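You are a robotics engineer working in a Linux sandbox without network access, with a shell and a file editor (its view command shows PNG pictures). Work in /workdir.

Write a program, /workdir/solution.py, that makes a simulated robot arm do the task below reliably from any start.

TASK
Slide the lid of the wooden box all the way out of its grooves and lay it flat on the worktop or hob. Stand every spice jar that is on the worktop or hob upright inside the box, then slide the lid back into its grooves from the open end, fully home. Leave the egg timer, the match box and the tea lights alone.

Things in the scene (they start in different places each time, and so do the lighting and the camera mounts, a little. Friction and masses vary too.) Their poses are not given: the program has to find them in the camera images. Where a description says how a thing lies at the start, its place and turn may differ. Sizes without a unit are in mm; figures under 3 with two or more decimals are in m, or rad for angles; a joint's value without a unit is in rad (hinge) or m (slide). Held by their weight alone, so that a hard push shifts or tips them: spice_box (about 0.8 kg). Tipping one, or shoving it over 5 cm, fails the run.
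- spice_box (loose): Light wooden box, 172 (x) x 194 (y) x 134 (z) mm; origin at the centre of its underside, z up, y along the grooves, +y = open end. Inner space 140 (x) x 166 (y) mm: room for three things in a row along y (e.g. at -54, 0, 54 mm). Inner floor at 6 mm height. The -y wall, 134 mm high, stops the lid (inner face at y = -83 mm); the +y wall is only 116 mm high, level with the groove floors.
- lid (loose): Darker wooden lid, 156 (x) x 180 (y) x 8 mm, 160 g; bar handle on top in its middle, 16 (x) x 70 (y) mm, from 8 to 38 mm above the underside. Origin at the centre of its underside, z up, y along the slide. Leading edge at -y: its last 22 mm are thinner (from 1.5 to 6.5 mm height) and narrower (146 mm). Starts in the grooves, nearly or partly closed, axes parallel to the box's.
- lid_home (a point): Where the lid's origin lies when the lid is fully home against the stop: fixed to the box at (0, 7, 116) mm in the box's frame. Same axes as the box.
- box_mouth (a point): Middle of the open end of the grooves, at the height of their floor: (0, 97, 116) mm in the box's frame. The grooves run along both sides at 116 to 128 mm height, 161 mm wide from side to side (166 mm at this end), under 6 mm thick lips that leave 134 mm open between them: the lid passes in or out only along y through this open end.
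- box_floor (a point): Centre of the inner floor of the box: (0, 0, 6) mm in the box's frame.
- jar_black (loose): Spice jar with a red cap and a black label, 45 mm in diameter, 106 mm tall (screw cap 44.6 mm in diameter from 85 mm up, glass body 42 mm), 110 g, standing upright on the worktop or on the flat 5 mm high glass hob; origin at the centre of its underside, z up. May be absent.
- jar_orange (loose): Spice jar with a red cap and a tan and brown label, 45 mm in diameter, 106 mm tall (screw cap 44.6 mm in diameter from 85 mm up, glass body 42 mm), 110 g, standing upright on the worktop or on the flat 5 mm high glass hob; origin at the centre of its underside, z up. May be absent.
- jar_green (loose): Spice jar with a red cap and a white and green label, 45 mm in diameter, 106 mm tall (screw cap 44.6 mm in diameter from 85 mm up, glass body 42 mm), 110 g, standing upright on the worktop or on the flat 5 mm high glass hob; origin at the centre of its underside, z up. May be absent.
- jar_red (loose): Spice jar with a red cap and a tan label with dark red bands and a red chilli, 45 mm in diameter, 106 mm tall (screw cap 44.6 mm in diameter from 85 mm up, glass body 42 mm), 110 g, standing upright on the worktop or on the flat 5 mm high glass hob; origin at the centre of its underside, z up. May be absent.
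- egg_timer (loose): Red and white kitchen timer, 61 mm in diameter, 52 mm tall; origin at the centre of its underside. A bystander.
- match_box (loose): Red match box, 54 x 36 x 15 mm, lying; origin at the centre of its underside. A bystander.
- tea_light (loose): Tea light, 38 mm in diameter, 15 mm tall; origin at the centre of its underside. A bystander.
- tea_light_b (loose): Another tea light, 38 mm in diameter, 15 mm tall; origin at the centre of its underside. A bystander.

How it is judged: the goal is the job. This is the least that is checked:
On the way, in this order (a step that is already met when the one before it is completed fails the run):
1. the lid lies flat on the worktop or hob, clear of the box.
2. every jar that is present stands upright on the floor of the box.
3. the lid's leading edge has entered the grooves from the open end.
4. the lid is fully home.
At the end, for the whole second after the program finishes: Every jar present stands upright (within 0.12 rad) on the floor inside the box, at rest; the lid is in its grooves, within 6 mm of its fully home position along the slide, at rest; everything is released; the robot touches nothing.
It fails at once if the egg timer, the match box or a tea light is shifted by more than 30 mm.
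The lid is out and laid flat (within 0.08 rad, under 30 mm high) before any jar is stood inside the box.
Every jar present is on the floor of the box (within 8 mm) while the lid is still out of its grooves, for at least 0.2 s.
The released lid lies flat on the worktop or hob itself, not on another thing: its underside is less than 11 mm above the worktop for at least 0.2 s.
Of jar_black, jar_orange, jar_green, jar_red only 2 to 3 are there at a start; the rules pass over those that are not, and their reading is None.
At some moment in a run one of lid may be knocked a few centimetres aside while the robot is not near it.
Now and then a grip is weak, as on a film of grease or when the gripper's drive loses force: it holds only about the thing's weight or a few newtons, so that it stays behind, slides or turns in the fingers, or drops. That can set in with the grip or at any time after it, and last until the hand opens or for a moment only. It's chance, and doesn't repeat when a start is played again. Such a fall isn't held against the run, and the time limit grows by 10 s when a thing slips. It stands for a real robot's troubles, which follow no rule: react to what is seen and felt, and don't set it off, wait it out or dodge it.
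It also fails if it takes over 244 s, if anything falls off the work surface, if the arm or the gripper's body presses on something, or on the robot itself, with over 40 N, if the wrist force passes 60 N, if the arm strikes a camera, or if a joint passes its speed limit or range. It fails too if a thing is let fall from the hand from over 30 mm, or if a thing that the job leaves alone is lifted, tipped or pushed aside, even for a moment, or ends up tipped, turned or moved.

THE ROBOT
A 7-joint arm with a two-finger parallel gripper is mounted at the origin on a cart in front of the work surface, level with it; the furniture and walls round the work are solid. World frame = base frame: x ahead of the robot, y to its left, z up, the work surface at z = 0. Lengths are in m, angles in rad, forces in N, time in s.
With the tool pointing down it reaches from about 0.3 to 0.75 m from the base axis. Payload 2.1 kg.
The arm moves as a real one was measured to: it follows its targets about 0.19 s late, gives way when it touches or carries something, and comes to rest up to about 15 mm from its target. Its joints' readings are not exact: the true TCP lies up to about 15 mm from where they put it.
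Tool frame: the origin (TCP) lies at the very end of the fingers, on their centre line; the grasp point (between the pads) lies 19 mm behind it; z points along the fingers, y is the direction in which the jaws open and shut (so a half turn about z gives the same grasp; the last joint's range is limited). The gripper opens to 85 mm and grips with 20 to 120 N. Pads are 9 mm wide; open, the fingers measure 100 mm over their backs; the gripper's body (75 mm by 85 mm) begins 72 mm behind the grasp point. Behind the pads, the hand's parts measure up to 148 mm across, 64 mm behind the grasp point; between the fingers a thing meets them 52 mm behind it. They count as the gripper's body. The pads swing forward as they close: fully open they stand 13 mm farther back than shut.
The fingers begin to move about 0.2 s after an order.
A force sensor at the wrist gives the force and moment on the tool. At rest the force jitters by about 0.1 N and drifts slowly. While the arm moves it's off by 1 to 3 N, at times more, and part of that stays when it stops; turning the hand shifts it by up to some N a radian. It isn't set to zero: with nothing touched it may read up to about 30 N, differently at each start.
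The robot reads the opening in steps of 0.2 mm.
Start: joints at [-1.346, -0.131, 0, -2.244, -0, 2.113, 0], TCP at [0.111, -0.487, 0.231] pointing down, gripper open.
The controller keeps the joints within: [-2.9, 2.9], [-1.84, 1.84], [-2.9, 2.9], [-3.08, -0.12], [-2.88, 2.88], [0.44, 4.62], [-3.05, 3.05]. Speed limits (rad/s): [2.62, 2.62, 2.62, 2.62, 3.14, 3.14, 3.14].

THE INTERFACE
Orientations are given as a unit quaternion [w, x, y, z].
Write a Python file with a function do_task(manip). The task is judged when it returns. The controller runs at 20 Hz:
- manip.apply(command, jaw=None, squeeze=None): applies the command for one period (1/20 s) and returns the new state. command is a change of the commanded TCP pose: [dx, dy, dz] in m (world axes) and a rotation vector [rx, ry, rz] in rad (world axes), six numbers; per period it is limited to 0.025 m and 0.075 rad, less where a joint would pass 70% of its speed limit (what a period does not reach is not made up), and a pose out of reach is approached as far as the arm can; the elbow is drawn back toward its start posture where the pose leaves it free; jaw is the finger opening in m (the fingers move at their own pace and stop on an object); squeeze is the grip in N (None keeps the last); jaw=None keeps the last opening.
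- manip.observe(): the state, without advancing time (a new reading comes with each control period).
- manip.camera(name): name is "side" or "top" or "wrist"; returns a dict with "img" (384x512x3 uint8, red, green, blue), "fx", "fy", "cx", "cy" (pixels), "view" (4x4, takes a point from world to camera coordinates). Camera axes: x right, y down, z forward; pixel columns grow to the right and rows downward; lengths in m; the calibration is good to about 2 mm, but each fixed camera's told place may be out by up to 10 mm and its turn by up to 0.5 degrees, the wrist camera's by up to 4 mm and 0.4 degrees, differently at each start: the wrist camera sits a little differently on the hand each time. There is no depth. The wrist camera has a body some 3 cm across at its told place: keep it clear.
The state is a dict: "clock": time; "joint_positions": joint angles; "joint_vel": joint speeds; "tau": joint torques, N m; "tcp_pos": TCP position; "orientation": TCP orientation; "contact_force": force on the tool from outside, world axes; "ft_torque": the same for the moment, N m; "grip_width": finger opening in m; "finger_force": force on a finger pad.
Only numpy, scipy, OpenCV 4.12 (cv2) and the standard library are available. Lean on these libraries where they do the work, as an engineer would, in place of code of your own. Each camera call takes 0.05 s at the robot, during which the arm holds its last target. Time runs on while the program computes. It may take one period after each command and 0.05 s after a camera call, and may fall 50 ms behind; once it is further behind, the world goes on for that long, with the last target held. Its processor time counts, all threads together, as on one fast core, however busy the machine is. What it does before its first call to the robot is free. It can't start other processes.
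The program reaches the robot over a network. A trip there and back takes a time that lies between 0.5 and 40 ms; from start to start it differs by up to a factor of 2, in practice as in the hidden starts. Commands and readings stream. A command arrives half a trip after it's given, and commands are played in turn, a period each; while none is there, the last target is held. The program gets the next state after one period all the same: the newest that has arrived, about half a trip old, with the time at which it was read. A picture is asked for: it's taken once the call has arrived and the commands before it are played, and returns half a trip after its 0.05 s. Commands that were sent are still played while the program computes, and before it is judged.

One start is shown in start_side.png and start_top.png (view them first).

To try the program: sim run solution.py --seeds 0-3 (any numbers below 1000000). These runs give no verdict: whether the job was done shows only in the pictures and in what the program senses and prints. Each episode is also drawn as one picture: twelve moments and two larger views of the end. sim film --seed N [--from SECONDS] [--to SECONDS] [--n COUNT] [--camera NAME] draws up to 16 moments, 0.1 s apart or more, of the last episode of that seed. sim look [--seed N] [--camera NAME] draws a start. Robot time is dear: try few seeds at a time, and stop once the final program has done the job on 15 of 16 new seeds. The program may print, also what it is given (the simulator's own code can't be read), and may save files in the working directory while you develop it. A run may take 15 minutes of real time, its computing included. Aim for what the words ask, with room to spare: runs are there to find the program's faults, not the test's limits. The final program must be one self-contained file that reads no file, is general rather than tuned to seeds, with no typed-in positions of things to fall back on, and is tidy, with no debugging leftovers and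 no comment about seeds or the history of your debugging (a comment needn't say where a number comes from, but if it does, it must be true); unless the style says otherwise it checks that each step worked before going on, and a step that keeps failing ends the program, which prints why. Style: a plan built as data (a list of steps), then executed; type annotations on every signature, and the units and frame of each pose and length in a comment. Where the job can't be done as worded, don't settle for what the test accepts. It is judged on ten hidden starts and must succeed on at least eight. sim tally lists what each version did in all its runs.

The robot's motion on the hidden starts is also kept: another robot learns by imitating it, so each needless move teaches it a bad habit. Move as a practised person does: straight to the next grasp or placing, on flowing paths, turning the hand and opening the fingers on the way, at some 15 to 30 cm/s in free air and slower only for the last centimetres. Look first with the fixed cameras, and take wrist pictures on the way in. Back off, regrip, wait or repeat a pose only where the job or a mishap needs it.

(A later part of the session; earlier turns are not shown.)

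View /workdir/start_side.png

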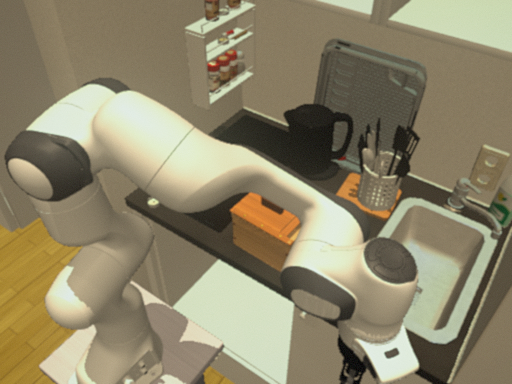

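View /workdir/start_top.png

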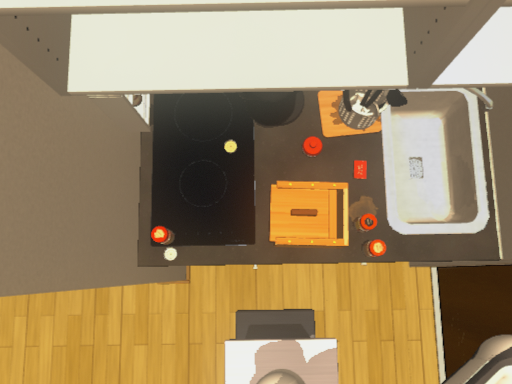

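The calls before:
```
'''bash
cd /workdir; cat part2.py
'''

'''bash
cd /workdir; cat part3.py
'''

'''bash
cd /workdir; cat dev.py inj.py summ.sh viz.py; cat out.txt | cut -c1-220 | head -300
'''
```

```text


# ---------------------------------------------------------------- the arm

PERIOD = 0.05                        # s
FAST, SLOW = 0.26, 0.03              # m/s in free air, and where a touch is due
TURN_RATE = 1.25                     # rad/s
DOWN = make_pose(rotvec=(np.pi, 0, 0))

# Modified Denavit-Hartenberg parameters of the joints: a (m), d (m), alpha (rad).
LINKS = [make_pose((a, 0, 0), (alpha, 0, 0)) @ make_pose((0, 0, d)) for a, d, alpha in (
    (0, 0.333, 0), (0, 0, -np.pi / 2), (0, 0.316, np.pi / 2), (0.0825, 0, np.pi / 2),
    (-0.0825, 0.384, -np.pi / 2), (0, 0, np.pi / 2), (0.088, 0, np.pi / 2))]
FLANGE = 0.19                        # m behind the TCP
# A model of how the arm follows its target, fitted to its recorded motion.
DELAY, DAMPING = 0.125, 0.11         # s
INERTIA = np.array([0.009, 0.009, 0.011, 0.0, 0.0, 0.002])          # s^2, per coordinate
JOINT_FRICTION = np.array([0.4, 0.8, 0.2, 0.47, 0.45, 0.37, 0.15])  # N m
JOINT_STIFFNESS = np.diag([40.0, 30, 50, 25, 35, 25, 10])           # N m/rad
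FLANGE_STIFFNESS = np.diag([400.0, 400, 400, 15, 15, 15])           # N/m, N m/rad


def jacobians(joints: Array, points: Sequence[Array]) -> list[Array]:
    """For each world point (m) on the hand, its 6x7 Jacobian at those joint angles (rad)."""
    turns = np.tile(np.eye(4), (7, 1, 1))
    turns[:, :3, :3] = Rotation.from_euler("z", np.reshape(joints, (7, 1))).as_matrix()
    frames = np.array(list(accumulate(LINKS @ turns, np.matmul)))
    axes, origins = frames[:, :3, 2], frames[:, :3, 3]
    return [np.hstack([np.cross(axes, point - origins), axes]).T for point in points]


def hand_pose(position: Sequence[float], yaw: float) -> Array:
    """The hand pointing down: TCP position (m) and heading of its x axis (rad) in the parent frame."""
    return make_pose(position, (0, 0, yaw)) @ DOWN


def to_coordinates(pose: Array) -> Array:
    """A hand pose as world x, y, z (m), tilt about x and y, and yaw (rad) within the last joint's turn."""
    upright = pose @ DOWN
    tilt = np.array([-upright[1, 2], upright[0, 2], 0]) / np.sinc(tilt_of(upright) / np.pi)
    bearing = np.arctan2(pose[1, 3], pose[0, 3])
    yaw = yaw_of(make_pose(rotvec=-tilt) @ upright)
    return np.array([*pose[:3, 3], *tilt[:2], bearing + (yaw - bearing + np.pi) % (2 * np.pi) - np.pi])


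def from_coordinates(coordinates: Array) -> Array:
    """The inverse of `to_coordinates`."""
    return make_pose(coordinates[:3], (*coordinates[3:5], 0)) @ hand_pose((0, 0, 0), coordinates[5])


@dataclass
class Stroke:
    """A straight move with smooth ends. Strokes that overlap in time add up to a flowing path."""
    change: Array    # of the hand's coordinates, m and rad
    start: float     # s
    cruise: float    # s that it would take at full speed throughout
    ramp: float      # s to gather or lose that speed

    @property
    def end(self) -> float:
        return self.start + self.cruise + self.ramp

    def at(self, time: float | Array) -> Array:
        """The change still to come, the velocity and the acceleration at a time or times (s)."""
        u = np.maximum(np.subtract.outer(time, (self.start, self.start + self.cruise)) / self.ramp, 0)
        v = np.minimum(u, 1)
        curves = [(v ** 3 - v ** 4 / 2 + u - v) * self.ramp, 3 * v ** 2 - 2 * v ** 3, 6 * v * (1 - v) / self.ramp]
        done, velocity, acceleration = np.array(curves) @ (1, -1) / self.cruise
        return np.multiply.outer((1 - done, velocity, acceleration), self.change)


class Arm:
    """Plays strokes, making up for the joints' friction and steering out the error that remains."""

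    def __init__(self, manip: Any) -> None:
        self.manip = manip
        self.state = manip.observe()
        self.skew = np.eye(4)                    # the true hand in the reported hand's frame
        self.pose = self.read_pose()             # the hand in the world, m
        self.goal = to_coordinates(self.pose)    # where the strokes end
        self.strokes: list[Stroke] = []
        self.time = 0.0                          # s along the strokes
        self.history = deque([(self.state["clock"], self.goal.copy())], maxlen=12)  # path so far
        self.aim = self.goal.copy()              # the path plus the trim
        self.command = self.goal.copy()          # the aim plus the allowance for friction
        self.trim = np.zeros(6)
        self.drag = np.zeros(7)                  # -1..1: the way each joint last moved
        self.jaw, self.squeeze = 0.085, 40.0     # m, N
        self.forces = deque([np.array(self.state["contact_force"])], maxlen=5)
        self.force_zero = self.forces[0].copy()
        self.watch: Callable[[], None] | None = None  # a check made in every period

    def read_pose(self) -> Array:
        """The hand in the world (m), from the newest state."""
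        turn = Rotation.from_quat(self.state["orientation"], scalar_first=True)
        return make_pose(self.state["tcp_pos"], turn.as_rotvec()) @ self.skew

    def correct_skew(self, turn: Array) -> None:
        """Learn that the hand is turned by `turn` (a pose in its own frame) from where it was thought."""
        change = to_coordinates(self.pose @ turn) - to_coordinates(self.pose)
        self.skew = self.skew @ turn
        self.pose = self.read_pose()
        for coordinates in (self.goal, self.aim, self.command, *(point for _, point in self.history)):
            coordinates += change

    def progress(self) -> Array:
        """`Stroke.at` summed over the strokes, now."""
        return sum((stroke.at(self.time) for stroke in self.strokes), np.zeros((3, 6)))

    @property
    def to_go(self) -> Array:
        """The change of coordinates (m, rad) that the strokes have yet to make."""
        return self.progress()[0]

    @property
    def time_left(self) -> float:
        return max((stroke.end - self.time for stroke in self.strokes), default=0.0)

    @property
    def error(self) -> Array:
        """From the hand to the goal, in coordinates (m, rad)."""
        return self.goal - to_coordinates(self.pose)

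    @property
    def force(self) -> Array:
        """Force on the hand since `zero_force`, world axes, N."""
        return np.mean(list(self.forces)[-2:], axis=0) - self.force_zero

    def zero_force(self) -> None:
        self.force_zero = np.mean(self.forces, axis=0)

    def stroke_to(self, pose: Array, speed: float) -> Stroke:
        """A stroke, starting now, from the present goal to a world pose (m) at a speed in m/s."""
        change = to_coordinates(pose) - self.goal
        cruise = max(np.linalg.norm(change[:3]) / speed, np.linalg.norm(change[3:]) / TURN_RATE)
        ramp = float(np.clip(np.sqrt(cruise * speed / 0.6), 0.15, 0.15 + speed))
        return Stroke(change, self.time, max(cruise, ramp), ramp)

    def preview(self, pose: Array) -> Array:
        """World points (m) of the TCP's path if a move to that world pose began now."""
        stroke = self.stroke_to(pose, FAST)
        times = np.arange(self.time, stroke.end, PERIOD / 2)
        return (self.goal + stroke.change - sum(s.at(times)[0] for s in [*self.strokes, stroke]))[:, :3]

    def move(self, pose: Array, speed: float = FAST) -> None:
        """Add a stroke to a world pose (m), at a speed in m/s."""
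        self.strokes.append(self.stroke_to(pose, speed))
        self.goal = self.goal + self.strokes[-1].change

    def shift(self, offset: Sequence[float], speed: float = FAST) -> None:
        """Add a stroke by a world offset (m), at a speed in m/s."""
        self.move(make_pose(offset) @ from_coordinates(self.goal), speed)

    def brake(self) -> None:
        """Replace the strokes with a smooth stop."""
        to_go, velocity, _ = self.progress()
        ramp = 0.3
        self.strokes = [Stroke(velocity * ramp, self.time - ramp, ramp, ramp)]
        self.goal = self.goal - to_go + velocity * ramp / 2

    def halt(self) -> None:
        """On a touch: drop the strokes and stay where the hand is."""
        self.strokes.clear()
        self.goal = to_coordinates(self.pose)
        self.history = deque([(self.history[-1][0], self.goal.copy())], maxlen=12)

    def tick(self) -> None:
        """Run one control period."""
        clock = self.manip.observe()["clock"]
        self.time += float(np.clip(clock - self.history[-1][0], PERIOD, 0.07))  # makes up part of a pause
        self.strokes = [stroke for stroke in self.strokes if stroke.end > self.time]
        to_go, velocity, acceleration = self.progress()
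        point = self.goal - to_go
        self.history.append((clock, point))

        clocks, points = zip(*self.history)
        expected = [np.interp(self.state["clock"] - DELAY, clocks, axis) for axis in np.transpose(points)]
        error = expected - to_coordinates(self.pose)
        speed = np.linalg.norm((points[-1] - points[max(len(points) - 4, 0)]) * (1, 1, 1, 0.2, 0.2, 0.2)) / (3 * PERIOD)
        gain = 2.5 / (1 + (speed / 0.15) ** 2)  # 1/s: at speed the error is mostly one of timing
        limit = np.array([0.012, 0.012, 0.012, 0.04, 0.04, 0.04])
        self.trim = np.clip(self.trim + gain * PERIOD * error, -limit, limit)

        tcp = self.pose[:3, 3]
        at_tcp, at_flange = jacobians(self.state["joint_positions"], [tcp, tcp - FLANGE * self.pose[:3, 2]])
        joint_steps = np.linalg.lstsq(at_tcp, point + self.trim - self.aim, rcond=None)[0]
        self.drag = np.clip(self.drag + joint_steps / 0.003, -1, 1)
        self.aim = point + self.trim
        stiffness = JOINT_STIFFNESS + at_flange.T @ FLANGE_STIFFNESS @ at_flange
        friction = at_tcp @ np.linalg.solve(stiffness, 0.8 * JOINT_FRICTION * self.drag)
        step = self.aim + friction + DAMPING * velocity + INERTIA * acceleration - self.command

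        step /= max(1.0, np.linalg.norm(step[:3]) / 0.022, np.linalg.norm(step[3:]) / 0.072)
        turn = from_coordinates(self.command + step)[:3, :3] @ from_coordinates(self.command)[:3, :3].T
        self.command = self.command + step
        self.state = self.manip.apply([*step[:3], *Rotation.from_matrix(turn).as_rotvec()],
                                      jaw=self.jaw, squeeze=self.squeeze)
        self.pose = self.read_pose()
        self.forces.append(np.array(self.state["contact_force"]))
        if self.watch:
            self.watch()

    def run(self, until: Callable[[], bool] = lambda: False) -> bool:
        """Play the strokes until a condition holds (True) or they end (False)."""
        while not until():
            if not self.strokes:
                return False
            self.tick()
        return True

    def wait(self, until: Callable[[], bool], timeout: float) -> bool:
        """Run until a condition holds, for at most `timeout` s."""
        for _ in range(round(timeout / PERIOD)):
            if until():
                return True
            self.tick()
        return until()

    def arrive(self, tolerance: float, timeout: float = 0.8) -> None:
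        """Finish the strokes and let the hand come within `tolerance` (m) of the goal."""
        self.run()
        self.wait(lambda: np.linalg.norm(self.error[:3]) < tolerance, timeout)
```

```text


# ---------------------------------------------------------------- the job

# The hand in the lid's frame, m: over its centre of mass, with the camera over the leading edge.
LID_GRIP = hand_pose((0, 0.003, LID_TOP + 0.005), np.pi / 2)
JAR_GRIP_Z = 0.073                   # m, the TCP above the jar's underside
LID_JAW, JAR_JAW, RELEASE_JAW = 0.045, 0.068, 0.058  # finger openings, m
LID_SQUEEZE, JAR_SQUEEZE = 60.0, 45.0  # N
MAX_SAG = 0.03                       # m that a jar can slide down and still be held
LID_WEIGHT = 1.6                     # N
SLIDE_Z = GROOVE_Z + 0.002           # m, box frame: the lid's underside when it is midway in the grooves
MOUTH_Y = BOX_HALF_Y + LID_HALF_Y    # m, box frame: the lid's origin when its leading edge is at the mouth
OUT_Y = MOUTH_Y + 0.014              # m, box frame: and when it is just clear
CLEAR_Z = BOX_TOP + 0.025            # m, box frame: a carried jar's underside as it passes over the rim
LOOK_Z = 0.195                       # m above the worktop: the TCP when the wrist camera looks down at things
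BOX_HALF, LID_HALF = (BOX_HALF_X, BOX_HALF_Y), (LID_HALF_X, LID_HALF_Y)


def gap_to_rectangle(points: Array, pose: Array, half: Sequence[float]) -> Array:
    """Distances (m) from world x, y points to a level rectangle with that world pose and half sizes (m)."""
    local = (points[..., :2] - pose[:2, 3]) @ pose[:2, :2]
    return np.linalg.norm(np.maximum(np.abs(local) - half, 0), axis=-1)


def levelled(pose: Array, pivot: Sequence[float] = (0, 0, 0)) -> Array:
    """The world pose turned level about a point (m) of its own frame."""
    return make_pose(transform(pose, pivot), (0, 0, yaw_of(pose))) @ make_pose(np.negative(pivot))


def raised(pose: Array, height: float) -> Array:
    """The world pose moved up by `height` (m)."""
    return make_pose((0, 0, height)) @ pose


def block(half_x: float, half_y: float, top: float) -> Array:
    """Corners (m) of a block that stands on its frame's origin."""
    return np.array(list(product((-half_x, half_x), (-half_y, half_y), (0, top))))


@dataclass(eq=False)
class Jar:
    pose: Array                      # world, m
    slot: tuple[float, float]        # its place in the box: x, y in the box's frame, m
    stowed: bool = False
    lost: bool = False               # its pose is only a guess


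class Job:
    """What is known of the scene (world poses, m), and the actions that the plan is made of."""

    def __init__(self, manip: Any) -> None:
        self.manip = manip
        top, wrist = to_view(manip.camera("top")), to_view(manip.camera("wrist"))
        self.box, lid_y = find_box(top)
        self.lid = self.box @ make_pose((0, lid_y, GROOVE_Z))
        self.lid_lost = False
        self.clutter = find_clutter(top)         # x, y points
        places = find_jars(top)
        if len(places) not in SLOTS:
            raise Mishap(f"the top camera shows {len(places)} jars")
        # Those on the hob come first, since the lid is laid down beside them.
        places.sort(key=lambda place: (place[1] < self.box[1, 3], abs(place[1] - self.box[1, 3])))
        self.jars = [Jar(make_pose(place), slot) for place, slot in zip(places, SLOTS[len(places)])]
        self.first_box = self.box                # as the top camera saw it
        self.top_offset = np.zeros(3)            # m, from the top camera's world to the arm's
        self.aligned = False
        self.held: Jar | str | None = None       # a jar, "lid" or nothing
        self.held_in_hand = np.eye(4)
        self.grip_faltered = False               # since it was taken
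        self.failed_entries = 0

        self.arm = Arm(manip)
        pads = fit_pose(wrist, pads_model, self.arm.pose, (0.003, 0.003, 0.003, FIXED, FIXED, FIXED))
        self.hand_in_told_camera = wrist.world_in_camera @ self.arm.pose
        self.hand_in_camera = wrist.world_in_camera @ (pads.pose if pads.good else self.arm.pose)

    # ---- looking

    def look(self) -> tuple[View, Array]:
        """A wrist picture, and the hand's world pose (m) when it was taken."""
        view = to_view(self.manip.camera("wrist"))
        hand = relative(view.world_in_camera, self.hand_in_told_camera) @ self.arm.skew
        view.world_in_camera = self.hand_in_camera @ np.linalg.inv(hand)
        half = self.arm.state["grip_width"] / 2
        finger = [(0.007, half - 0.002, 0), (0.007, half + 0.009, 0), (0.013, half + 0.02, -0.045),
                  (0.009, half - 0.002, -0.06), (0.015, half + 0.02, -0.065)]
        links = [(0.017, half, -0.06), (0.017, half + 0.03, -0.058), (0.02, 0.0, -0.085), (0.02, 0.075, -0.08)]
        for part, sign in product((finger, links), (1, -1)):  # corners in the tool frame, m
            view.cover(transform(hand, [(flip * x, sign * y, z) for x, y, z in part for flip in (1, -1)]))
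        view.hidden[-35:] = 1
        return view, hand

    def look_from_top(self) -> View:
        """A top picture, with its camera shifted into the arm's world."""
        view = to_view(self.manip.camera("top"))
        view.world_in_camera = view.world_in_camera @ make_pose(-self.top_offset)
        return view

    def align(self, view: View, hand: Array, sigma: Sequence[float]) -> None:
        """Tie the arm's world to the top camera's by a wrist picture of the untouched box.

        The box is level and heads as the top camera saw it: any turn from that is the hand's own.
        """
        fit = fit_box(view, box_model, self.box, sigma)
        if fit is None:
            raise Mishap("the wrist camera does not show the box")
        turn = np.eye(4)
        turn[:3, :3] = hand[:3, :3].T @ self.first_box[:3, :3] @ fit.pose[:3, :3].T @ hand[:3, :3]
        self.arm.correct_skew(turn)
        view.world_in_camera = self.hand_in_camera @ np.linalg.inv(hand @ turn)
        box = hand @ turn @ relative(hand, fit.pose)
        change = box[:3, 3] - self.box[:3, 3]
        self.box, self.lid = box, make_pose(change) @ self.lid
        self.top_offset, self.clutter = self.top_offset + change, self.clutter + change[:2]
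        for jar in self.jars:
            jar.pose = make_pose(change) @ jar.pose

    def see_box(self, view: View, model: Model, spread: float = 0.005) -> bool:
        """Update the box's pose from a wrist picture; it may have moved by about `spread` (m)."""
        fit = fit_box(view, model, self.box, (spread, spread, 0.002, 0.004, 0.004, 2 * spread))
        if fit:
            self.box = levelled(fit.pose, fit.samples[:, :3].mean(axis=0))
        return fit is not None

    def see_lid_in_grooves(self, view: View) -> bool:
        """Find how far out the lid is, by the part of it that stands out of the box."""
        view.cover(transform(self.box, block(0.1, 0.11, 0) + (0, BOX_HALF_Y - 0.118, GROOVE_Z + LID_TOP)))

        def fit_at(y: float) -> Fit:
            droop = 0.004 / max(MOUTH_Y - y - 0.022, 0.02) if y > BOX_HALF_Y else 0.0  # rad, once it overhangs
            guess = self.box @ make_pose((0, BOX_HALF_Y, GROOVE_Z), (-droop, 0, 0)) @ make_pose((0, y - BOX_HALF_Y, 0))
            fit = fit_pose(view, lid_model, guess, (0.002, 0.012, 0.0003 + 0.03 * droop, FIXED + 0.4 * droop, FIXED, 0.005))
            DBG('lid', view, lid_model, fit, guess, relative(self.box, fit.pose))
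            return fit

        fit = fit_at(min(self.lid_in_box()[1], MOUTH_Y - 0.025))
        if self.lid_lost or (len(fit.samples) >= 12 and not fit.good):
            fit = max([fit, *map(fit_at, np.arange(HOME_Y, MOUTH_Y - 0.02, 0.03))], key=lambda f: f.count * f.support ** 2)
        if fit.good:
            self.lid = fit.pose
        return fit.good

    def see_loose_lid(self, view: View, spread: float) -> bool:
        """Find where the lid lies: within about `spread` (m) of its last pose, or else anywhere in view."""
        view.cover(transform(self.box, block(BOX_HALF_X + 0.004, BOX_HALF_Y + 0.004, BOX_TOP)))

        def fit_at(guess: Array, sigma: Sequence[float]) -> Fit:
            fit = fit_pose(view, lid_model, guess, sigma)
            DBG('lid', view, lid_model, fit, guess)
            return fit

        def convincing(fit: Fit) -> bool:
            core = transform(fit.pose, block(LID_HALF_X - 0.015, LID_HALF_Y - 0.015, 0))
            return (fit.support > 0.8 and fit.count > 50 and not lid_goes_on(view, fit.pose)
                    and gap_to_rectangle(core, self.box, BOX_HALF).min() > 0)

        fit = fit_at(self.lid, (spread, spread, 0.002, 0.015, 0.015, 5 * spread))
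        height = self.box[2, 3] + HOB_TOP
        patches = [] if convincing(fit) else blobs(view, wood_mask(view.image), height + LID_TOP)
        if patches:
            (x, y), _, degrees = cv2.minAreaRect(max(patches, key=cv2.contourArea))
            turn = (np.radians(degrees) - yaw_of(self.lid) + np.pi / 4) % (np.pi / 2) - np.pi / 4
            for pitch in (0.0, -0.3, 0.3, -0.6):  # rad: it may lean on something
                guess = make_pose((x, y, height + LID_HALF_Y * abs(np.sin(pitch))), (0, 0, yaw_of(self.lid) + turn))
                lean = 0.08 if pitch else 0.03
                fit = fit_at(guess @ make_pose(rotvec=(pitch, 0, 0)), (0.012, 0.016, 0.1 * lean, lean, 0.03, 0.04))
                if convincing(fit):
                    break
        if convincing(fit):
            self.lid = fit.pose if tilt_of(fit.pose) > 0.02 else levelled(fit.pose)
        return convincing(fit)

    def see_lid_in_hand(self) -> bool:
        """Measure how the lid sits in the fingers; False unless its leading edge stands free."""
        view, hand = self.look()
        guess = hand @ self.held_in_hand
        for sigma in ((0.002, 0.006, 0.003, 0.03, 0.004, 0.02), (0.002, 0.015, 0.01, 0.1, 0.01, 0.03)):
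            fit = fit_pose(view, lid_model, guess, sigma)
            DBG('lid_in_hand', view, lid_model, fit, guess, relative(self.box, fit.pose))
            if fit.support > 0.65 and not lid_goes_on(view, fit.pose):
                self.held_in_hand, self.lid = relative(hand, fit.pose), fit.pose
                return True
        return False

    def see_cap(self, view: View, guess: Array, spread: float, rise: float = 0.003) -> Fit:
        """Fit a standing jar near a world pose; it may be out by about `spread` sideways and `rise` upward, m."""
        fit = fit_pose(view, cap_model, guess, (spread, spread, rise, FIXED, FIXED, FIXED))
        DBG('jar', view, cap_model, fit, guess)
        return fit

    # ---- what is known

    def lid_in_box(self) -> Array:
        """The lid's origin in the box's frame, m."""
        return relative(self.box, self.lid)[:3, 3]

    def lid_is_in_grooves(self) -> bool:
        _, y, z = self.lid_in_box()
        return bool(y < MOUTH_Y - 0.015 and z > GROOVE_Z - 0.03)

    def lid_is_laid(self) -> bool:
        """Whether the lid lies released and flat on the worktop or hob, clear of the box."""
        outline = transform(self.lid, lid_model(np.zeros(3))[:, :3])
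        return bool(self.held != "lid" and tilt_of(self.lid) < 0.05 and self.lid_in_box()[2] < 0.009
                    and gap_to_rectangle(outline, self.box, BOX_HALF).min() > 0.012)

    def hand_is_at_handle(self) -> bool:
        return bool(np.linalg.norm(relative(self.lid @ LID_GRIP, self.arm.pose)[:3, 3]) < 0.008)

    def grip_is_weak(self) -> bool:
        return bool(self.arm.state["finger_force"] < 0.6 * self.arm.squeeze)

    def is_in_box(self, jar: Jar) -> bool:
        return bool(gap_to_rectangle(jar.pose[:3, 3], self.box, (LIP_X, INNER_Y)) == 0)

    # ---- the hand

    def grip(self, thing: Jar | str, width: float, squeeze: float) -> None:
        """Close on a thing of that width (m) with a force in N, and watch the grip from then on."""
        arm = self.arm
        self.held, arm.jaw, arm.squeeze = thing, 0.0, squeeze
        arm.wait(lambda: arm.state["finger_force"] > 5 and arm.state["grip_width"] < width + 0.001, 1.0)
        arm.tick()

        def watch() -> None:
            if abs(arm.state["grip_width"] - width) > 0.008:
                raise Mishap("it is not between the fingers")
            self.grip_faltered |= self.grip_is_weak()
        self.grip_faltered, arm.watch = False, watch
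        watch()

    def release(self, jaw: float) -> None:
        """Open the fingers to `jaw` (m)."""
        arm = self.arm
        self.held, arm.watch, arm.jaw = None, None, jaw
        if not arm.wait(lambda: arm.state["finger_force"] < 1 and arm.state["grip_width"] > jaw - 0.012, 1.5):
            raise Mishap("the fingers did not open")

    def hanging(self) -> float:
        """How far (m) the load may reach below the TCP."""
        return JAR_GRIP_Z + MAX_SAG * self.grip_faltered if isinstance(self.held, Jar) else 0.0

    def travel(self, hover: Array) -> None:
        """Head for a world pose (m) in an arc: rise, and start across as soon as that clears everything."""
        arm = self.arm
        start = arm.goal - arm.to_go
        things = [(self.box, BOX_HALF, BOX_TOP), (levelled(self.lid), LID_HALF, HANDLE_TOP)]
        things += [(jar.pose, (CAP_RADIUS, CAP_RADIUS), JAR_HEIGHT) for jar in self.jars if jar is not self.held]

        def clear() -> bool:
            path = arm.preview(hover)
            path = path[np.linalg.norm(path[:, :2] - start[:2], axis=1) > 0.003]
            lowest = path[:, 2] - self.hanging()
            return all((lowest[gap_to_rectangle(path, pose, half) < 0.05] > pose[2, 3] + top + 0.012).all()
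                       for pose, half, top in things)

        if arm.goal[2] < hover[2, 3] - 0.01:
            arm.shift((0, 0, hover[2, 3] - arm.goal[2]))
        arm.run(lambda: arm.goal[2] - arm.to_go[2] > min(start[2] + 0.015, hover[2, 3] - 0.03) and clear())
        arm.move(hover)

    def set_down(self, pose: Array) -> float:
        """Lower the hand toward a world pose (m) until its load rests; returns how far above it (m) that is."""
        arm = self.arm
        arm.zero_force()
        arm.move(raised(pose, 0.007), 0.18)
        arm.run(lambda: arm.time_left < 0.2 or arm.force[2] > 6)
        if arm.force[2] <= 6:
            arm.shift((0, 0, -0.017), SLOW)
            arm.run(lambda: arm.force[2] > (2.5 if arm.pose[2, 3] < pose[2, 3] + 0.007 else 6))
        arm.halt()
        DBG('touch', arm.pose[2, 3] - pose[2, 3])
        return float(arm.pose[2, 3] - pose[2, 3])

    def stand_aside(self) -> View:
        """Draw the hand back off the worktop, and take a top picture."""
        arm = self.arm
        bearing = np.clip(np.arctan2(arm.goal[1], arm.goal[0]), -0.5, 0.3)
        self.travel(hand_pose((0.31 * np.cos(bearing), 0.31 * np.sin(bearing), 0.25), bearing + np.pi / 2))
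        arm.arrive(0.01)
        return self.look_from_top()

    def recover(self) -> None:
        """After a mishap: come to a stop, and if the hand has lost its load, note where."""
        arm = self.arm
        arm.brake()
        if self.held is None:
            return
        try:
            arm.watch()
        except Mishap:
            if isinstance(self.held, Jar):
< truncated lines 294-392 >
...             self.lid = self.box @ make_pose((0, y, GROOVE_Z))
                self.release(LID_JAW)
                raise Mishap("the grip is weak" if self.grip_faltered else "the lid jams")
            arm.arrive(0.005)
            if self.see_lid_in_hand() and self.lid_in_box()[1] > MOUTH_Y + 0.005:
                return
        raise Mishap("the lid does not come clear of the box")

    def resting_place(self) -> Array:
        """A world pose (m) for the lid, flat on the hob, near where it is and clear of everything."""
        jars = np.array([jar.pose[:2, 3] for jar in self.jars])
        rim = transform(self.box, [(x, BOX_HALF_Y, 0) for x in np.linspace(-BOX_HALF_X, BOX_HALF_X, 9)])
        things = np.vstack([jars, rim[:, :2], self.clutter])
        room = np.repeat([CAP_RADIUS + 0.03, 0.03, 0.035], [len(jars), len(rim), len(self.clutter)])
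        x0, x1, y0, y1 = HOB
        spots = np.mgrid[x0 + 0.06:x1 - 0.14:0.01, y0 + 0.04:y1 - 0.12:0.005].reshape(2, -1).T + self.top_offset[:2]
        choices = []
        for yaw in (yaw_of(self.lid), yaw_of(self.lid) / 2, 0.0):
            gaps = gap_to_rectangle(things - spots[:, None], make_pose(rotvec=(0, 0, yaw)), LID_HALF)
            cost = (10 * np.maximum(room - gaps, 0).max(axis=1) + np.linalg.norm(spots - self.lid[:2, 3], axis=1)
                    + 0.1 * abs(yaw - yaw_of(self.lid)))
            choices.append((cost.min(), *spots[cost.argmin()], yaw))
        _, x, y, yaw = min(choices)
        DBG('park', np.array(min(choices)))
        return make_pose((x, y, self.box[2, 3] + HOB_TOP), (0, 0, yaw))

    def lay_lid_down(self) -> None:
        arm = self.arm
        target = self.resting_place() @ np.linalg.inv(self.held_in_hand)
        arm.move(raised(target, max(arm.goal[2] - target[2, 3], 0.03)), 0.2)
        arm.run(lambda: np.linalg.norm(arm.to_go[:2]) < 0.015)
        height = self.set_down(target)
        if height > 0.025:
            arm.shift((0, 0, 0.02), 0.1)
            arm.run()
            raise Mishap("something is under the lid")
        self.lid = levelled(raised(arm.pose @ self.held_in_hand, -height))
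        self.release(LID_JAW)
        if abs(height) > 0.006:
            self.lid_lost = True
            raise Mishap("the lid did not touch down where it should")

    def offer_lid(self) -> None:
        """Bring the lid before the mouth, in line with the grooves as it is seen to sit in the fingers."""
        arm = self.arm
        z = SLIDE_Z + (0.0, 0.002, -0.002)[self.failed_entries % 3]
        self.lid = arm.pose @ self.held_in_hand
        back = max(OUT_Y - self.lid_in_box()[1], 0) if self.lid_in_box()[2] < GROOVE_Z - 0.01 else 0.0
        arm.shift(back * self.box[:3, 1] + (0, 0, self.hand_for_lid(OUT_Y, z)[2, 3] - arm.goal[2]), 0.16)
        arm.run(lambda: arm.to_go[2] < 0.08)
        arm.move(self.hand_for_lid(OUT_Y + 0.003, z), 0.15)
        for _ in range(4):
            if arm.run(self.grip_is_weak):  # the lid would swing freely
                arm.brake()
                break
            arm.arrive(0.004)
            before = self.held_in_hand
            if not self.see_lid_in_hand():
                arm.shift(0.012 * self.box[:3, 1], 0.1)
                continue
            moved = relative(before, self.held_in_hand)
            if relative(self.lid, arm.pose)[2, 3] > HANDLE_TOP - 0.008 or tilt_of(self.held_in_hand @ DOWN) > 0.2:
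                break
            if abs(transform(moved, (0, -LID_HALF_Y, 0))[2]) < 0.003 and tilt_of(moved) < 0.03:
                arm.move(self.hand_for_lid(MOUTH_Y + 0.007, z), 0.04)
                arm.run(lambda: arm.time_left < 0.15)
                arm.wait(lambda: abs(arm.error[2]) < 0.0012 and np.abs(arm.error[3:]).max() < 0.012, 0.8)
                return
            arm.move(self.hand_for_lid(OUT_Y + 0.003, z), 0.08)
        self.lay_lid_down()
        raise Mishap("the lid sits badly in the fingers")

    def enter_grooves(self) -> None:
        arm = self.arm
        arm.zero_force()
        entered = self.slide(MOUTH_Y - 0.04, 0.045, 1.8)
        # A caught lid can push the box along with too little force to feel: its pins must have stayed.
        before = self.box
        entered = (entered and self.see_box(self.look()[0], box_model, 0.008)
                   and relative(before, self.box)[1, 3] > -0.018)
        if not entered:
            self.failed_entries += 1
            arm.brake()
            self.slide(OUT_Y + 0.003, 0.08, 5)
            self.lid = from_coordinates(arm.goal) @ self.held_in_hand
            if self.failed_entries % 2 == 0:
                self.lay_lid_down()
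                self.travel(self.box @ hand_pose((0, 0.03, 0.25), np.pi / 2))
                arm.arrive(0.01)
                self.see_box(self.look()[0], open_box_model, 0.02)
            raise Mishap("the lid caught at the mouth")

    def push_lid_home(self) -> None:
        """Slide the lid in, slowly for the last centimetre, until the stop is felt."""
        if self.lid_in_box()[1] < HOME_Y + 0.02 or self.slide(HOME_Y + 0.008, 0.13, 4):
            self.slide(HOME_Y - 0.008, 0.025, 1.8)
        DBG('stop', self.lid_in_box())
        self.arm.halt()
        self.release(LID_JAW)

    def check_lid_home(self) -> None:
        """Lift the hand away, looking at the closed box."""
        self.arm.shift((0, 0, 0.11))
        self.arm.arrive(0.01)
        view, _ = self.look()
        if not (self.see_box(view, box_model, 0.008) and self.see_lid_in_grooves(view)):
            self.lid_lost = True
            raise Mishap("the wrist camera does not show the closed box")
        if self.lid_in_box()[1] > HOME_Y + 0.003:
            raise Mishap("the lid is short of home")

    # ---- the jars

    def jar_yaw(self, jar: Jar) -> float:
        """The hand's heading (rad) for a jar: near the box's, with room beside the walls and other jars."""
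        preferred = yaw_of(self.box) + np.pi / 2

        def cost(yaw: float) -> float:
            hand = hand_pose(jar.pose[:3, 3], yaw)
            fingers = transform(hand, list(product((-0.01, 0.01), (-0.052, -0.035, 0.035, 0.052), [0])))
            bulk = transform(hand, [(0.04, 0.085, 0), (0.085, 0.04, 0), (0.02, 0.072, 0), (0.02, -0.072, 0)])
            if self.is_in_box(jar):
                to_box = ((LIP_X, INNER_Y) - np.abs(transform(np.linalg.inv(self.box), fingers)[:, :2])).min()
            else:
                to_box = gap_to_rectangle(fingers, self.box, BOX_HALF).min()
            gaps = [to_box, WALL_Y + self.top_offset[1] - bulk[:, 1].max()]
            gaps += [np.linalg.norm(fingers[:, :2] - other.pose[:2, 3], axis=1).min() - CAP_RADIUS
                     for other in self.jars if other is not jar]
            return abs(yaw - preferred) + 100 * max(0.018 - min(gaps), 0)
        return min(preferred + np.linspace(-1.8, 1.0, 29), key=cost)

    def find_jar(self, jar: Jar) -> None:
        """Look down on where a jar was lost, and if it does not stand near there, from the top."""
        def is_new(place: Array) -> bool:
            return all(np.linalg.norm(place[:2] - other.pose[:2, 3]) > 0.03 for other in self.jars if other is not jar)

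        arm = self.arm
        jar.pose = make_pose((*jar.pose[:2, 3], self.box[2, 3] + 0.004))
        self.travel(hand_pose((*jar.pose[:2, 3], self.box[2, 3] + LOOK_Z + 0.02), arm.goal[5]))
        arm.arrive(0.01)
        arm.wait(lambda: False, 0.2)
        fit = self.see_cap(self.look()[0], jar.pose, 0.02, 0.005)
        places = [fit.pose[:3, 3]] if fit.support > 0.8 and fit.count > 20 and is_new(fit.pose[:3, 3]) else []
        if not places:
            places = [place + (0, 0, self.box[2, 3]) for place in find_jars(self.stand_aside()) if is_new(place)]
        if not places:
            raise Mishap("the jar no longer stands on the worktop")
        jar.pose, jar.lost = make_pose(places[0]), False
        off_slot = np.linalg.norm(relative(self.box, jar.pose)[:2, 3] - jar.slot)
        jar.stowed = self.is_in_box(jar) and bool(off_slot < 0.006 or jar is self.jars[-1])

    def grasp_jar(self, jar: Jar) -> None:
        """Come down around the cap, correcting the aim by two wrist pictures on the way in, and grip."""
        arm = self.arm
        grip = hand_pose((0, 0, JAR_GRIP_Z), self.jar_yaw(jar))
        self.travel(raised(jar.pose @ grip, 0.11))
        arm.jaw = RELEASE_JAW if self.is_in_box(jar) else JAR_JAW
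        for spread, due in ((0.008, lambda: arm.time_left < 0.25), (0.003, lambda: arm.to_go[2] > -0.055)):
            arm.run(due)
            fit = self.see_cap(self.look()[0], jar.pose, spread)
            if not fit.good:
                jar.lost = True
                raise Mishap("the jar is not where it was")
            jar.pose = make_pose(fit.pose[:3, 3])
            arm.move(jar.pose @ grip, 0.16)
        arm.arrive(0.003)
        self.held_in_hand = relative(arm.pose, jar.pose)
        self.grip(jar, 2 * CAP_RADIUS, JAR_SQUEEZE)

    def stow_jar(self, jar: Jar) -> None:
        """Carry the jar over the rim, look at it and the box, and stand it in its place."""
        arm = self.arm

        def hand_at(z: float) -> Array:
            """The hand's world pose with the jar over its place, its underside at z (m, box frame)."""
            return self.box @ hand_pose((*jar.slot, z), np.pi / 2) @ make_pose(-self.held_in_hand[:3, 3])

        self.travel(hand_at(CLEAR_Z))
        if arm.run(lambda: self.grip_faltered or arm.time_left < 0.2) and self.grip_faltered:
            arm.shift((0, 0, MAX_SAG - 0.01), 0.08)
            arm.run(lambda: arm.time_left < 0.2)
        view, hand = self.look()
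        bare = View(view.image, view.intrinsics, view.world_in_camera)
        for sag in (0.0, 0.013, 0.026):
            carried = self.see_cap(bare, raised(hand @ self.held_in_hand, -sag), 0.002, 0.004)
            if carried.support > 0.6:
                self.held_in_hand = relative(hand, carried.pose)
                break
        view.cover(transform(hand @ self.held_in_hand, block(0.023, 0.023, JAR_HEIGHT)))
        if not (self.see_box(view, open_box_model) or self.see_box(view, open_box_model, 0.015)):
            raise Mishap("the wrist camera does not show the box")
        above = hand_at(CLEAR_Z)
        arm.move(raised(above, arm.goal[2] - above[2, 3]))
        arm.run(lambda: np.linalg.norm(arm.to_go[:2]) < 0.015)
        if self.set_down(hand_at(BOX_FLOOR)) > MAX_SAG + 0.01:
            raise Mishap("the jar met something above the box's floor")
        jar.pose = self.box @ make_pose((*jar.slot, BOX_FLOOR))
        self.release(RELEASE_JAW)

    def check_jar_stands(self, jar: Jar) -> None:
        """Look at the jar as the hand leaves it."""
        arm = self.arm
        arm.shift((0, 0, self.box[2, 3] + LOOK_Z - arm.goal[2]), 0.2)
        arm.run(lambda: arm.pose[2, 3] > jar.pose[2, 3] + JAR_HEIGHT + 0.025)
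        view, _ = self.look()
        view.cover(transform(self.box, block(BOX_HALF_X, 0.008, BOX_TOP) - (0, INNER_Y + 0.007, 0)))
        fit = self.see_cap(view, jar.pose, 0.004)
        if not fit.good or abs(fit.pose[2, 3] - jar.pose[2, 3]) > 0.006:
            jar.lost = True
            raise Mishap("the jar does not stand in its place")
        jar.pose, jar.stowed = make_pose(fit.pose[:3, 3]), True

    def glance_at_lid(self) -> None:
        """See with the top camera whether the lid has moved, if the arm leaves it in view."""
        view = self.look_from_top()
        last = self.lid
        if self.see_loose_lid(view, 0.005):
            self.lid = raised(self.lid, last[2, 3] - self.lid[2, 3])


# ---------------------------------------------------------------- the plan

MAX_MISHAPS = 6                      # per stage


@dataclass
class Step:
    """An action that raises Mishap unless it worked. Its stage then starts over."""
    stage: str
    name: str
    action: Callable[[], None]
    needed: Callable[[], bool] = lambda: True


def jar_steps(job: Job, jar: Jar, stage: str) -> list[Step]:
    return [Step(stage, "find it again", partial(job.find_jar, jar), lambda: jar.lost),
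            Step(stage, "grasp it", partial(job.grasp_jar, jar), lambda: not jar.stowed and job.held is None),
            Step(stage, "stand it in the box", partial(job.stow_jar, jar), lambda: not jar.stowed),
            Step(stage, "check that it stands", partial(job.check_jar_stands, jar), lambda: not jar.stowed)]


def make_plan(job: Job) -> list[Step]:
    def empty_handed() -> bool:
        return job.held is None

    def lid_to_take() -> bool:
        return empty_handed() and not job.lid_is_laid()

    def lid_outside() -> bool:
        return not job.lid_is_in_grooves()

    opening, closing = "opening the box", "closing the box"
    plan = [Step(opening, "find the lid again", job.find_lid, lambda: job.lid_lost),
            Step(opening, "reach for the lid", job.reach_for_lid, lambda: lid_to_take() and not job.hand_is_at_handle()),
            Step(opening, "grip the handle", job.grip_lid, lid_to_take),
            Step(opening, "slide the lid out", job.slide_lid_out, job.lid_is_in_grooves),
            Step(opening, "lay the lid down", job.lay_lid_down, lambda: not empty_handed())]
    for number, jar in enumerate(job.jars, 1):
        plan += jar_steps(job, jar, f"stowing jar {number}")
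    return plan + [
        Step("fetching the lid", "glance at it", job.glance_at_lid),
        Step(closing, "find the lid again", job.find_lid, lambda: job.lid_lost),
        Step(closing, "reach for the lid", job.reach_for_lid, lambda: empty_handed() and not job.hand_is_at_handle()),
        Step(closing, "grip the handle", job.grip_lid, empty_handed),
        Step(closing, "bring the lid to the mouth", job.offer_lid, lid_outside),
        Step(closing, "enter the grooves", job.enter_grooves, lid_outside),
        Step(closing, "push the lid home", job.push_lid_home),
        Step(closing, "check that it is home", job.check_lid_home)]


def execute(job: Job, plan: list[Step]) -> None:
    mishaps: Counter[str] = Counter()
    index = 0
    while index < len(plan):
        step = plan[index]
        try:
            if step.needed():
                DBG('step', step.name, job)
                step.action()
            index += 1
        except Mishap as mishap:
            print(f"{step.stage}, {step.name}: {mishap}")
            job.recover()
            mishaps[step.stage] += 1
            if mishaps[step.stage] >= MAX_MISHAPS:
                job.arm.watch = None
                job.arm.run()
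                raise Mishap(f"{step.stage} failed {MAX_MISHAPS} times") from mishap
            index = [other.stage for other in plan].index(step.stage)


def DBG(*a): pass


def do_task(manip: Any) -> None:
    try:
        job = Job(manip)
        execute(job, make_plan(job))
    except Mishap as mishap:
        print(f"Gave up: {mishap}.")
    else:
        print(f"Done: {len(job.jars)} jars stand in the box and the lid is home.")
```

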